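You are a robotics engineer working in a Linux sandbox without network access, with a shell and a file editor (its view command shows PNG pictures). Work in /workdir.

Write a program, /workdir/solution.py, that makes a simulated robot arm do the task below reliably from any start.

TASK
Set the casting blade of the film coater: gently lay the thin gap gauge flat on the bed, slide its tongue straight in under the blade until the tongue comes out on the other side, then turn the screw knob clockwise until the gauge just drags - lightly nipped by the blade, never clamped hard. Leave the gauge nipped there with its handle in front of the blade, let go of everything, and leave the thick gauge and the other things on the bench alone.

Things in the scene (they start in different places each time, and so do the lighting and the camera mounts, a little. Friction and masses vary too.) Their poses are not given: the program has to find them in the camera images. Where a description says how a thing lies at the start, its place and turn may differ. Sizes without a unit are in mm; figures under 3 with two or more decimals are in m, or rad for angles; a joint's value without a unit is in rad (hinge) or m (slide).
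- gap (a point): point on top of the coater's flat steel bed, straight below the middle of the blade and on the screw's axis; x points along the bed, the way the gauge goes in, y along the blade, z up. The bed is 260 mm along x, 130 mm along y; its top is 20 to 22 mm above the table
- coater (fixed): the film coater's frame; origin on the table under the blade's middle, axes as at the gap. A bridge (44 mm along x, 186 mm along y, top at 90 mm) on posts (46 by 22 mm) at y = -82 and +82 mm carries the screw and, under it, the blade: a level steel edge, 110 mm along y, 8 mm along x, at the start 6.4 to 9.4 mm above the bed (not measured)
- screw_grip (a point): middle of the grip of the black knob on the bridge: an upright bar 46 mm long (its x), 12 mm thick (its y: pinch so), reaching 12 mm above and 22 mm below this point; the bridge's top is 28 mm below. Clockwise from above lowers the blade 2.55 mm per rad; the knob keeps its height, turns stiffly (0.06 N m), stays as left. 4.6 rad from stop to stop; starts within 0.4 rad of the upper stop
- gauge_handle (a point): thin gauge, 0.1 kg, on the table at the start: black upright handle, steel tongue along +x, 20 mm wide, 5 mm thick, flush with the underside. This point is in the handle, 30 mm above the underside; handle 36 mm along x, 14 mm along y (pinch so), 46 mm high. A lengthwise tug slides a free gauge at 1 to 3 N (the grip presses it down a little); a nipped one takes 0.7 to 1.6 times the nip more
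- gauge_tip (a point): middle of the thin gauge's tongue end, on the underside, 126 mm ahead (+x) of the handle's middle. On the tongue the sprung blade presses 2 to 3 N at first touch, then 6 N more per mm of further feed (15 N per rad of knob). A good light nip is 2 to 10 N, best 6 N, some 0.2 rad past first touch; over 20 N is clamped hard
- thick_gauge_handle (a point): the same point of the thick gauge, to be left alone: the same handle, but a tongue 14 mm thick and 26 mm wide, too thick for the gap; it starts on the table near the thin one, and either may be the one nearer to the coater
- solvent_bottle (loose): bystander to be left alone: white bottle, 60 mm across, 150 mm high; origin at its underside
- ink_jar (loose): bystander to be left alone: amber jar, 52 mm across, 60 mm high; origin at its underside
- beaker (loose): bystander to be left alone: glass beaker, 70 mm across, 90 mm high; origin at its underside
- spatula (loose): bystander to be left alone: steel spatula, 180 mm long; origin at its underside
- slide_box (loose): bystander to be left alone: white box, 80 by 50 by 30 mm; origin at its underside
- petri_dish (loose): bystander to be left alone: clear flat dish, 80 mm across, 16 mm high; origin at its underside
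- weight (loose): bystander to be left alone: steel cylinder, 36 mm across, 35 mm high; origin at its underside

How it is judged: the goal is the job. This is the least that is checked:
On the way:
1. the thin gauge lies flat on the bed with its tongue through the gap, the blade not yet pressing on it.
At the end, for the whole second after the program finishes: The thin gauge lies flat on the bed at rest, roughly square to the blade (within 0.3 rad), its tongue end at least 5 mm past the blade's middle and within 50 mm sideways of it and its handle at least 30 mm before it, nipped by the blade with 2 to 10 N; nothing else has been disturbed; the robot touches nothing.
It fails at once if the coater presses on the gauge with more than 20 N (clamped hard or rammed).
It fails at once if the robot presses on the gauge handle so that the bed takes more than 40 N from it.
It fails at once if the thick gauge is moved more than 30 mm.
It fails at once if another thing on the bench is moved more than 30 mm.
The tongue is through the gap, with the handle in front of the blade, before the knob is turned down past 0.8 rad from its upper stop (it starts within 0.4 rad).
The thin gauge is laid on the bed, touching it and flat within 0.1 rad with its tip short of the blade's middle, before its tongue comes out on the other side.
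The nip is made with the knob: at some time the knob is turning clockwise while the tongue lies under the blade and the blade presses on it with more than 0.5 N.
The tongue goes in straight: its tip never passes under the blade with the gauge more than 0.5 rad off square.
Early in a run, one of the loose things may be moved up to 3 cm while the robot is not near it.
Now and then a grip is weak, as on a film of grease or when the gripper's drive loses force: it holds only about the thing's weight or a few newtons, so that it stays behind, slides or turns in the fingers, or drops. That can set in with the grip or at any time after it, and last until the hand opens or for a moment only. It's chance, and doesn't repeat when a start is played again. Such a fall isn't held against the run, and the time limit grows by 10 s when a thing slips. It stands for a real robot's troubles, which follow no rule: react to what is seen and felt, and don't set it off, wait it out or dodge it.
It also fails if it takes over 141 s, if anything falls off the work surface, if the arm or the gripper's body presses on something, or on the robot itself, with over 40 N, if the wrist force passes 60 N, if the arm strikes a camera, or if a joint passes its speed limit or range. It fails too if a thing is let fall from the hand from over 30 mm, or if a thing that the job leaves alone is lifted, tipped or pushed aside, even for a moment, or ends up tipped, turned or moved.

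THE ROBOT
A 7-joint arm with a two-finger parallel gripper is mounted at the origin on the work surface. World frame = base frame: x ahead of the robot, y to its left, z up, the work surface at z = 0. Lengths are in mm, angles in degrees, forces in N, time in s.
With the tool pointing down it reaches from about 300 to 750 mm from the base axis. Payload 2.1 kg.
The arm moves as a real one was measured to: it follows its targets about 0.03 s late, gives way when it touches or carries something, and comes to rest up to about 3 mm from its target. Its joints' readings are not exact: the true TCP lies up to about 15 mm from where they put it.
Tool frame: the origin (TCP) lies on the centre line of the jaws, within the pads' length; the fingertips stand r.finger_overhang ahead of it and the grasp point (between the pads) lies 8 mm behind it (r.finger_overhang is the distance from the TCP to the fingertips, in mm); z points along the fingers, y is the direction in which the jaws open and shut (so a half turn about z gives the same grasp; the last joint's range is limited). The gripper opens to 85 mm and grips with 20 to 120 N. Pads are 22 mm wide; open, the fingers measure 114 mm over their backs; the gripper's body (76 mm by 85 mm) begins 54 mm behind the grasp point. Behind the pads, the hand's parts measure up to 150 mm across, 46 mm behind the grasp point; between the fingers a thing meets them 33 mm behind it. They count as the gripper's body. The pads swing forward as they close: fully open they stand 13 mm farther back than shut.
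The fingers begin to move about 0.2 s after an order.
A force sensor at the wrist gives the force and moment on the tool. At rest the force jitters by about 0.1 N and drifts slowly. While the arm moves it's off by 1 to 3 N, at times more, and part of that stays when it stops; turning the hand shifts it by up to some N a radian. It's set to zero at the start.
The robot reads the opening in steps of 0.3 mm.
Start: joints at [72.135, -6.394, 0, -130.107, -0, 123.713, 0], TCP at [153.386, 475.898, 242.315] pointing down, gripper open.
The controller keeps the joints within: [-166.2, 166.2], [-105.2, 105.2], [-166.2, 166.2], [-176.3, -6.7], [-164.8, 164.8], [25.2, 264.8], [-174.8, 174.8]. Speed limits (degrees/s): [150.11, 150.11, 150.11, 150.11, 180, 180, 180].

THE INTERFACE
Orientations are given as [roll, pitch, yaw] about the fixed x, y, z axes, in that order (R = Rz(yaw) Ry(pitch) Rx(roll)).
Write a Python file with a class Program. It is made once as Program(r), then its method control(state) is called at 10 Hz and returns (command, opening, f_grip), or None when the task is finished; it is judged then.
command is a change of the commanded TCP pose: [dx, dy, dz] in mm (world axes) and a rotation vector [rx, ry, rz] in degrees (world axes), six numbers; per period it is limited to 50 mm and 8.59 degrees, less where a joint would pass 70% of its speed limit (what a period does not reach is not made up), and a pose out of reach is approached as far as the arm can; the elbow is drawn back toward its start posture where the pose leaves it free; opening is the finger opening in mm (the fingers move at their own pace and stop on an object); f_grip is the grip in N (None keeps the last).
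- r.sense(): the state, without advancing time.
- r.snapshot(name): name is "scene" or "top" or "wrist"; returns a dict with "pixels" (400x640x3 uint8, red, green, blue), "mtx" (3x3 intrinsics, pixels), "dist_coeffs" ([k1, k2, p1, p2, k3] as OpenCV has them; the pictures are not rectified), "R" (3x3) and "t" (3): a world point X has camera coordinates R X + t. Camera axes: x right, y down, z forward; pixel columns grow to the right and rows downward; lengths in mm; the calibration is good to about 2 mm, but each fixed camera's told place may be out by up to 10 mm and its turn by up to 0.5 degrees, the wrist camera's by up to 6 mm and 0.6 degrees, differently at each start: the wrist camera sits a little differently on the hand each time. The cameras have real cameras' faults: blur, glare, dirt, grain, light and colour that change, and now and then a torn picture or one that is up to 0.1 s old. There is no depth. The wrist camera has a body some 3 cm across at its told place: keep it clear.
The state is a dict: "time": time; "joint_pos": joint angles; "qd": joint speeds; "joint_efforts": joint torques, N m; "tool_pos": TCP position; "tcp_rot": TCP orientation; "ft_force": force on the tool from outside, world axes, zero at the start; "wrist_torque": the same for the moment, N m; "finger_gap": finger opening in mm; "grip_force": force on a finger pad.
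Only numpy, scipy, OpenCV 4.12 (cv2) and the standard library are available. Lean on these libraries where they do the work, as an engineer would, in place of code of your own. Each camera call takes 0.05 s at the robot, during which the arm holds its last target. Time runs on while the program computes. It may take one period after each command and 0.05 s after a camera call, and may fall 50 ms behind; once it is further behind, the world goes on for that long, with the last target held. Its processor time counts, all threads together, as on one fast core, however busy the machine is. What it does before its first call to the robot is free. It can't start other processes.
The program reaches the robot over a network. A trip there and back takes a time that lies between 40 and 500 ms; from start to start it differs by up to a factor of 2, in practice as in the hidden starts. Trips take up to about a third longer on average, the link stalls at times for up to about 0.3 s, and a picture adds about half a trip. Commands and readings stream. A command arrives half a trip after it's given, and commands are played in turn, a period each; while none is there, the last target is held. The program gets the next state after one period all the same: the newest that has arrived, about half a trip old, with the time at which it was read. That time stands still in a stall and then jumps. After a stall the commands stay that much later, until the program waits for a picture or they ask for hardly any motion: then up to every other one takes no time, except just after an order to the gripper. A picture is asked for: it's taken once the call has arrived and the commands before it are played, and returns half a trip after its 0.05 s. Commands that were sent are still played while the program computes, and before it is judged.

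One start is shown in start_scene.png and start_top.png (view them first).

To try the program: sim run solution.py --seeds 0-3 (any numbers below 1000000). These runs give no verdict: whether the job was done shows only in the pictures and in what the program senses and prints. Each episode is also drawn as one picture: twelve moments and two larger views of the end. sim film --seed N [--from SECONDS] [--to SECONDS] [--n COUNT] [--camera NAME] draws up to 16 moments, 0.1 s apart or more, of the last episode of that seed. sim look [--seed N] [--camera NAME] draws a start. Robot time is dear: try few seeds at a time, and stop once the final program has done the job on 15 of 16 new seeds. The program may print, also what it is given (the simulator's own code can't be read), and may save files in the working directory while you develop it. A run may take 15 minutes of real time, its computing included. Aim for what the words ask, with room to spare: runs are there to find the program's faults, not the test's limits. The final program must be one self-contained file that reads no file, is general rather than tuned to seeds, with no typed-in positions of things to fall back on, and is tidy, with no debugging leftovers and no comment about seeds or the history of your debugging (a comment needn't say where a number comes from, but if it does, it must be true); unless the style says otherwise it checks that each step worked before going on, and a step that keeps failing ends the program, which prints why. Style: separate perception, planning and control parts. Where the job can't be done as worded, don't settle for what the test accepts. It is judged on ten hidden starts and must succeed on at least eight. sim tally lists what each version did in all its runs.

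View /workdir/start_scene.png

View /workdir/start_top.png

```bash
cd /workdir; ls -la; sim --help; sim run --help; sim look --help; sim film --help; nproc; python3 -V
```

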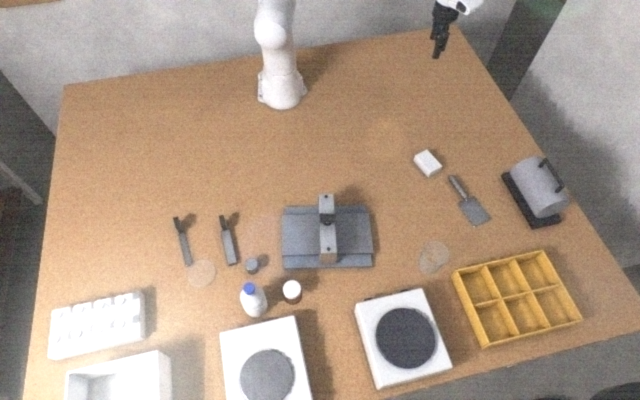

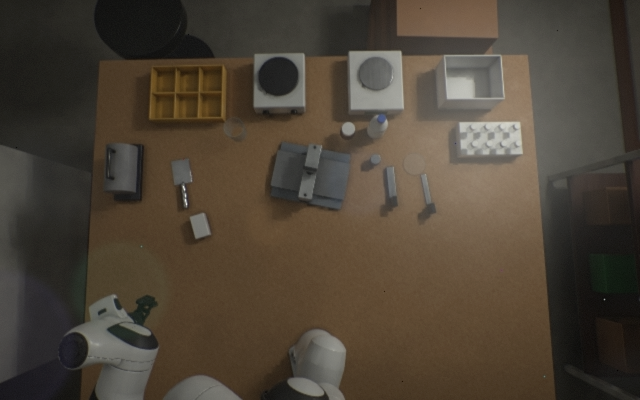

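```text
total 668
drwxr-xr-x  3 agent agent   4096 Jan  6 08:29 .
drwxr-xr-x 23 root  root    4096 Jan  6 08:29 ..
drwxr-xr-x  2 agent agent   4096 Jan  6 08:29 pics
-rw-r--r--  1 agent agent 367119 Jan  1  1970 start_scene.png
-rw-r--r--  1 agent agent 302641 Jan  1  1970 start_top.png
usage: sim [-h] {run,look,film,tally} ...

positional arguments:
  {run,look,film,tally}

options:
  -h, --help            show this help message and exit
usage: sim run [-h] [--seeds SEEDS] [--film] program

positional arguments:
  program

options:
  -h, --help     show this help message and exit
  --seeds SEEDS
  --film
usage: sim look [-h] [--seed SEED] [--camera CAMERA]

options:
  -h, --help       show this help message and exit
  --seed SEED
  --camera CAMERA
usage: sim film [-h] [--seed SEED] [--from START] [--to STOP] [--n N]
                [--camera CAMERA]

options:
  -h, --help       show this help message and exit
  --seed SEED
  --from START
  --to STOP
  --n N
  --camera CAMERA
4
Python 3.13.15
```

```bash
cd /workdir; for s in 0 1 2 3 4 5; do sim look --seed $s --camera top; done; sim look --seed 1 --camera wrist; sim look --seed 1; ls pics; sim tally; python3 -c "import matplotlib"
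```

```text
picture: /workdir/pics/look_1.png
picture: /workdir/pics/look_2.png
picture: /workdir/pics/look_3.png
picture: /workdir/pics/look_4.png
picture: /workdir/pics/look_5.png
picture: /workdir/pics/look_6.png
picture: /workdir/pics/look_7.png
picture: /workdir/pics/look_8.png
look_1.png
look_2.png
look_3.png
look_4.png
look_5.png
look_6.png
look_7.png
look_8.png
no runs yet
Traceback (most recent call last):
  File "<string>", line 1, in <module>
    import matplotlib
ModuleNotFoundError: No module named 'matplotlib'
```

```bash
cd /workdir; python3 -c "
import cv2,numpy as np
im=[cv2.imread(f'pics/look_{i}.png') for i in range(1,9)]
print([i.shape for i in im])
cv2.imwrite('m.png',np.vstack([np.hstack(im[i:i+2]) for i in (0,2,4,6)]))"
```

View /workdir/m.png

```text
[(400, 640, 3), (400, 640, 3), (400, 640, 3), (400, 640, 3), (400, 640, 3), (400, 640, 3), (400, 640, 3), (400, 640, 3)]
```

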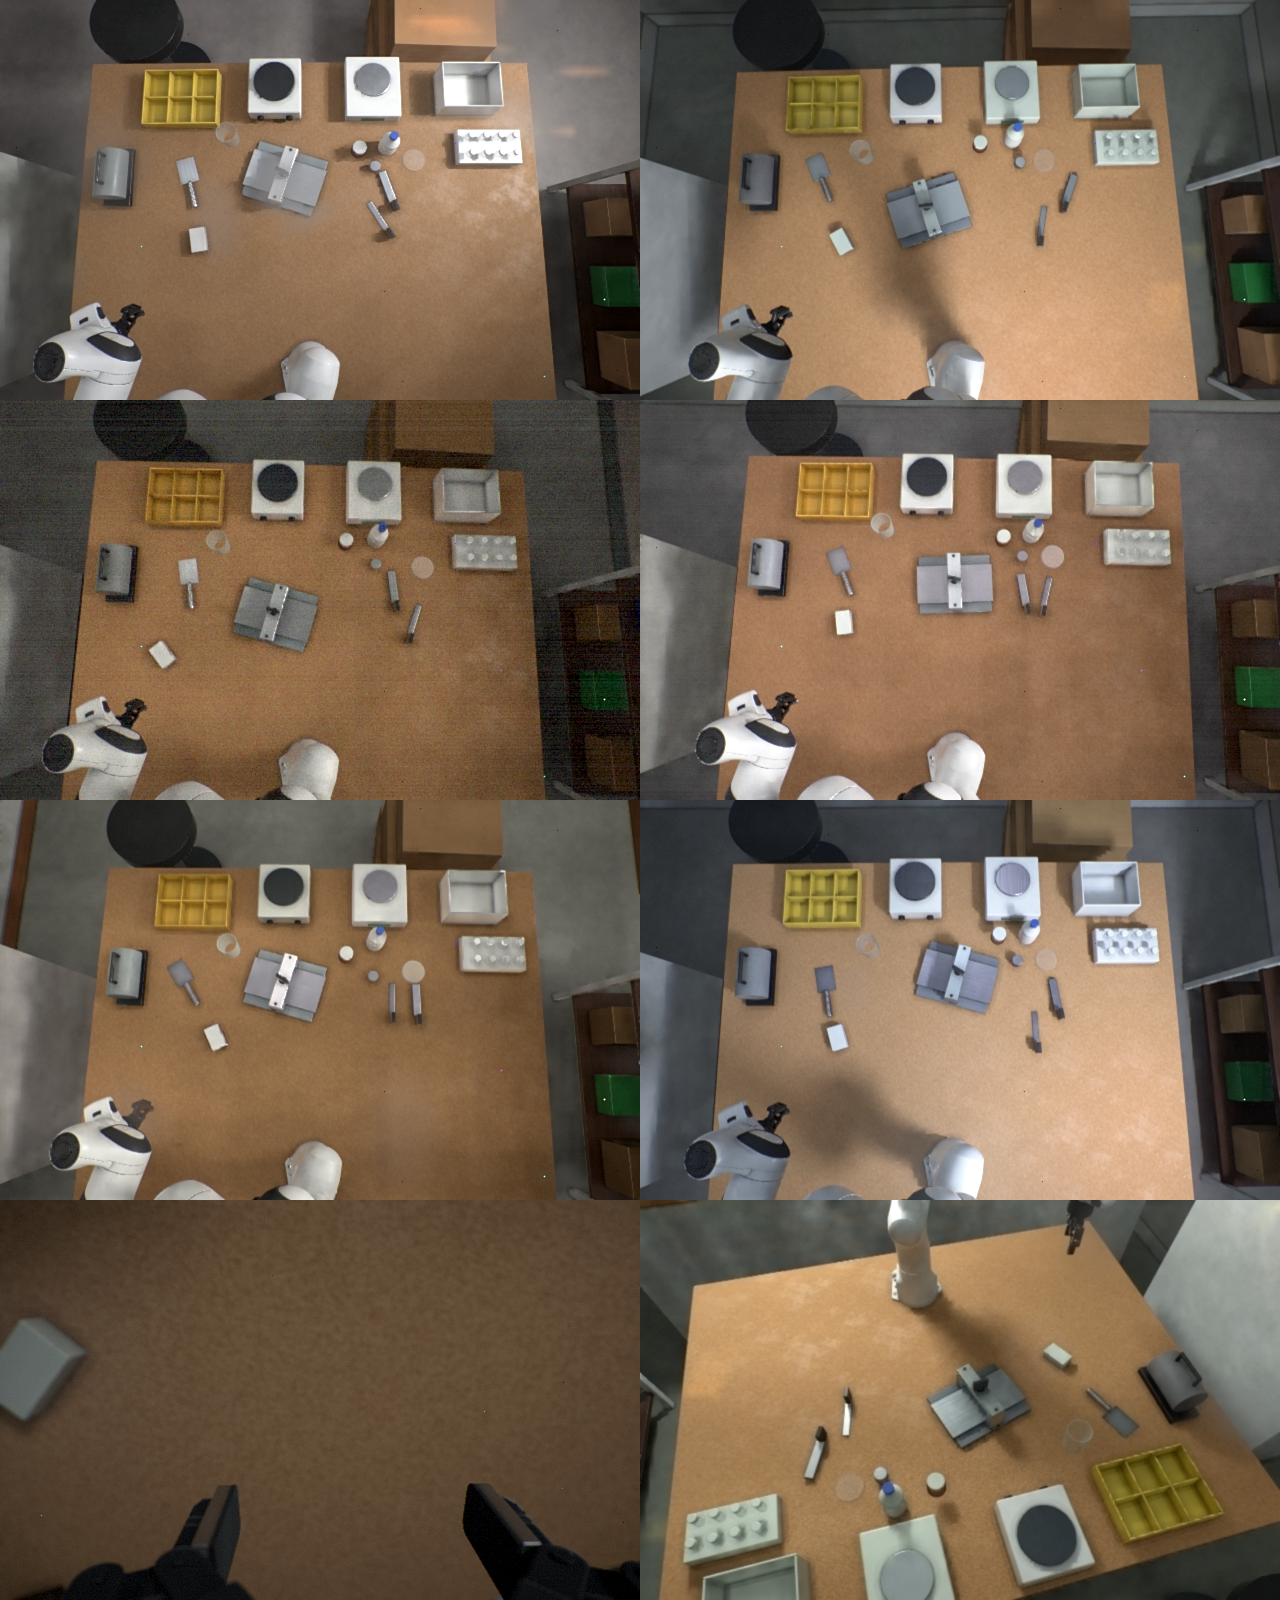

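```bash
cd /workdir; mkdir -p d; cat > probe.py <<'E'
import numpy as np, cv2, pickle, time
from scipy.spatial.transform import Rotation as Ro
class Program:
    def __init__(s,r):
        s.r=r; s.g=s.run(); s.D=[]
    def snap(s,n):
        d=s.r.snapshot(n); d['state']=s.r.sense(); d['name']=n; s.D.append(d); return d
    def go(s,p,R,v=25):
        n=int(max(np.linalg.norm(p-s.p)/v,np.degrees((R*s.R.inv()).magnitude())/5))+3
        dp=p-s.p; w=(R*s.R.inv()).as_rotvec(degrees=True)
        u=np.diff((1-np.cos(np.linspace(0,np.pi,n+1)))/2)
        for k in u: yield np.r_[dp*k,w*k],85,None
        s.p=p;s.R=R
        for k in range(8): yield np.zeros(6),85,None
        st=s.r.sense(); print(st['time'],p,np.round(st['tool_pos'],1),np.round(st['tcp_rot'],2),np.round(st['ft_force'],2),np.round(st['joint_pos']))
    def run(s):
        st=s.r.sense(); print(st, s.r.finger_overhang, [a for a in dir(s.r) if a[0]!='_'])
        s.p=np.array(st['tool_pos']); s.R=Ro.from_euler('xyz',st['tcp_rot'],degrees=True)
        for n in ('top','scene','wrist'):
            d=s.snap(n); print(n,d['mtx'],d['dist_coeffs'],d['R'],-d['R'].T@d['t'],s.r.sense()['time'])
        print('cam in tool',s.R.inv().apply(-d['R'].T@d['t']-s.p), s.R.inv().as_matrix()@d['R'].T)
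        D=lambda y:Ro.from_euler('xyz',[180,0,y],degrees=True)
        for p,y in [((500,-50,260),90),((500,-130,170),90),((480,20,200),0),((430,-270,200),0),((430,-270,130),0)]:
            yield from s.go(np.array(p,float),D(y)); s.snap('wrist')
        pickle.dump(s.D,open('/workdir/d/probe%d.pkl'%int(abs(s.D[0]['t'][0])*100),'wb'))
    def control(s,st):
        return next(s.g,None)
E
sim run probe.py --seeds 3; ls d
```

```text
seed 3: ran (17.9 s)
  peaks (forces smoothed over 0.04 s; joint_speed as a share of its limit): {'wrist_N': 2.6, 'joint_speed': 0.44}
  printed:
    {'time': 0.0, 'joint_pos': array([ 7.21240475e+01, -6.44167198e+00, -1.62640627e-05, -1.30247446e+02,
           -3.65334649e-03,  1.23738726e+02,  3.76830406e-05]), 'qd': array([ 0.01508529,  0.06021762, -0.03276479, -0.0761515 , -0.00704538,
           -0.07025983, -0.00273507]), 'joint_efforts': array([ 9.50790643e-02, -2.71745348e+01, -2.56108996e-02,  2.36114599e+01,
            6.67280699e-01,  2.59972297e+00,  1.01206753e-01]), 'tool_pos': array([153.24043669, 475.08640072, 241.65990119]), 'tcp_rot': array([1.79996966e+02, 6.70478417e-02, 7.21260227e+01]), 'ft_force': array([0., 0., 0.]), 'wrist_torque': array([-0.00222403, -0.0030918 , -0.0047279 ]), 'grip_force': 0.0, 'finger_gap': 85.39999999999999} 11.0 ['PlanningError', 'finger_overhang', 'sense', 'snapshot']
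    top [[391.31   0.   316.67]
     [  0.   390.74 197.13]
     [  0.     0.     1.  ]] [-0.05383  0.0624   0.00013  0.00065 -0.02057] [[ 0.0234134  -0.99971813 -0.00393252]
     [-0.99228049 -0.02275967 -0.12190746]
     [ 0.1217836   0.00675643 -0.99253368]] [ 364.12216926  -10.01511422 1363.34590281] 0.4083
    scene [[403.11111111   0.         313.27777778]
     [  0.         403.11111111 198.83333333]
     [  0.           0.           1.        ]] [0.0026 0.     0.     0.     0.    ] [[ 0.21010054  0.97766557 -0.00527148]
     [ 0.83943838 -0.18315432 -0.51166171]
     [-0.50119954  0.10307532 -0.85917082]] [1123.98489466 -142.79999793 1080.01788938] 1.0417
    wrist [[392.96   0.   312.03]
     [  0.   391.87 202.01]
     [  0.     0.     1.  ]] [-0.05149  0.05464 -0.00058  0.00043 -0.01781] [[-9.51276569e-01  3.08338454e-01 -5.36099002e-04]
     [ 2.92574973e-01  9.03189639e-01  3.14083365e-01]
     [ 9.73281781e-02  2.98623297e-01 -9.49395256e-01]] [145.65357957 393.11622566 372.25715691] 1.6667
    cam in tool [ -80.49515661   17.94488707 -130.50219919] [[ 1.48680603e-03  9.49026402e-01  3.15193079e-01]
     [-9.99998779e-01  1.25928271e-03  9.25501518e-04]
     [ 4.81408180e-04 -3.15194070e-01  9.49027116e-01]]
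    5.25 [500. -50. 260.] [500.3 -50.  260.4] [1.7979e+02 7.0000e-02 8.9890e+01] [-0.2   0.04 -0.61] [  24.   -8.  -29. -128.   -5.  121.  -92.]
    7.425 [ 500. -130.  170.] [ 500.7 -130.1  169.7] [1.7987e+02 1.0000e-02 8.9930e+01] [-0.45 -0.21 -0.6 ] [   6.    2.  -21. -132.    1.  134. -105.]
    10.9667 [480.  20. 200.] [481.   20.  199.5] [ 1.7988e+02 -1.0000e-01  2.0000e-02] [ 0.06 -0.77 -0.49] [   3.   -6.   -0. -137.   -0.  131.    3.]
    13.825 [ 430. -270.  200.] [ 429.7 -270.1  200. ] [ 1.7977e+02 -9.0000e-02 -6.0000e-02] [-0.08 -0.94 -0.16] [ -18.   -2.  -14. -132.   -1.  130.  -31.]
    15.7583 [ 430. -270.  130.] [ 430.4 -269.5  130.2] [ 1.7988e+02 -9.0000e-02 -9.0000e-02] [ 0.48 -0.6  -0.42] [ -24.    5.   -8. -135.    1.  140.  -33.]
seed 3 drawn, picture: /workdir/pics/film_1_3.png
1 run
probe1317.pkl
```

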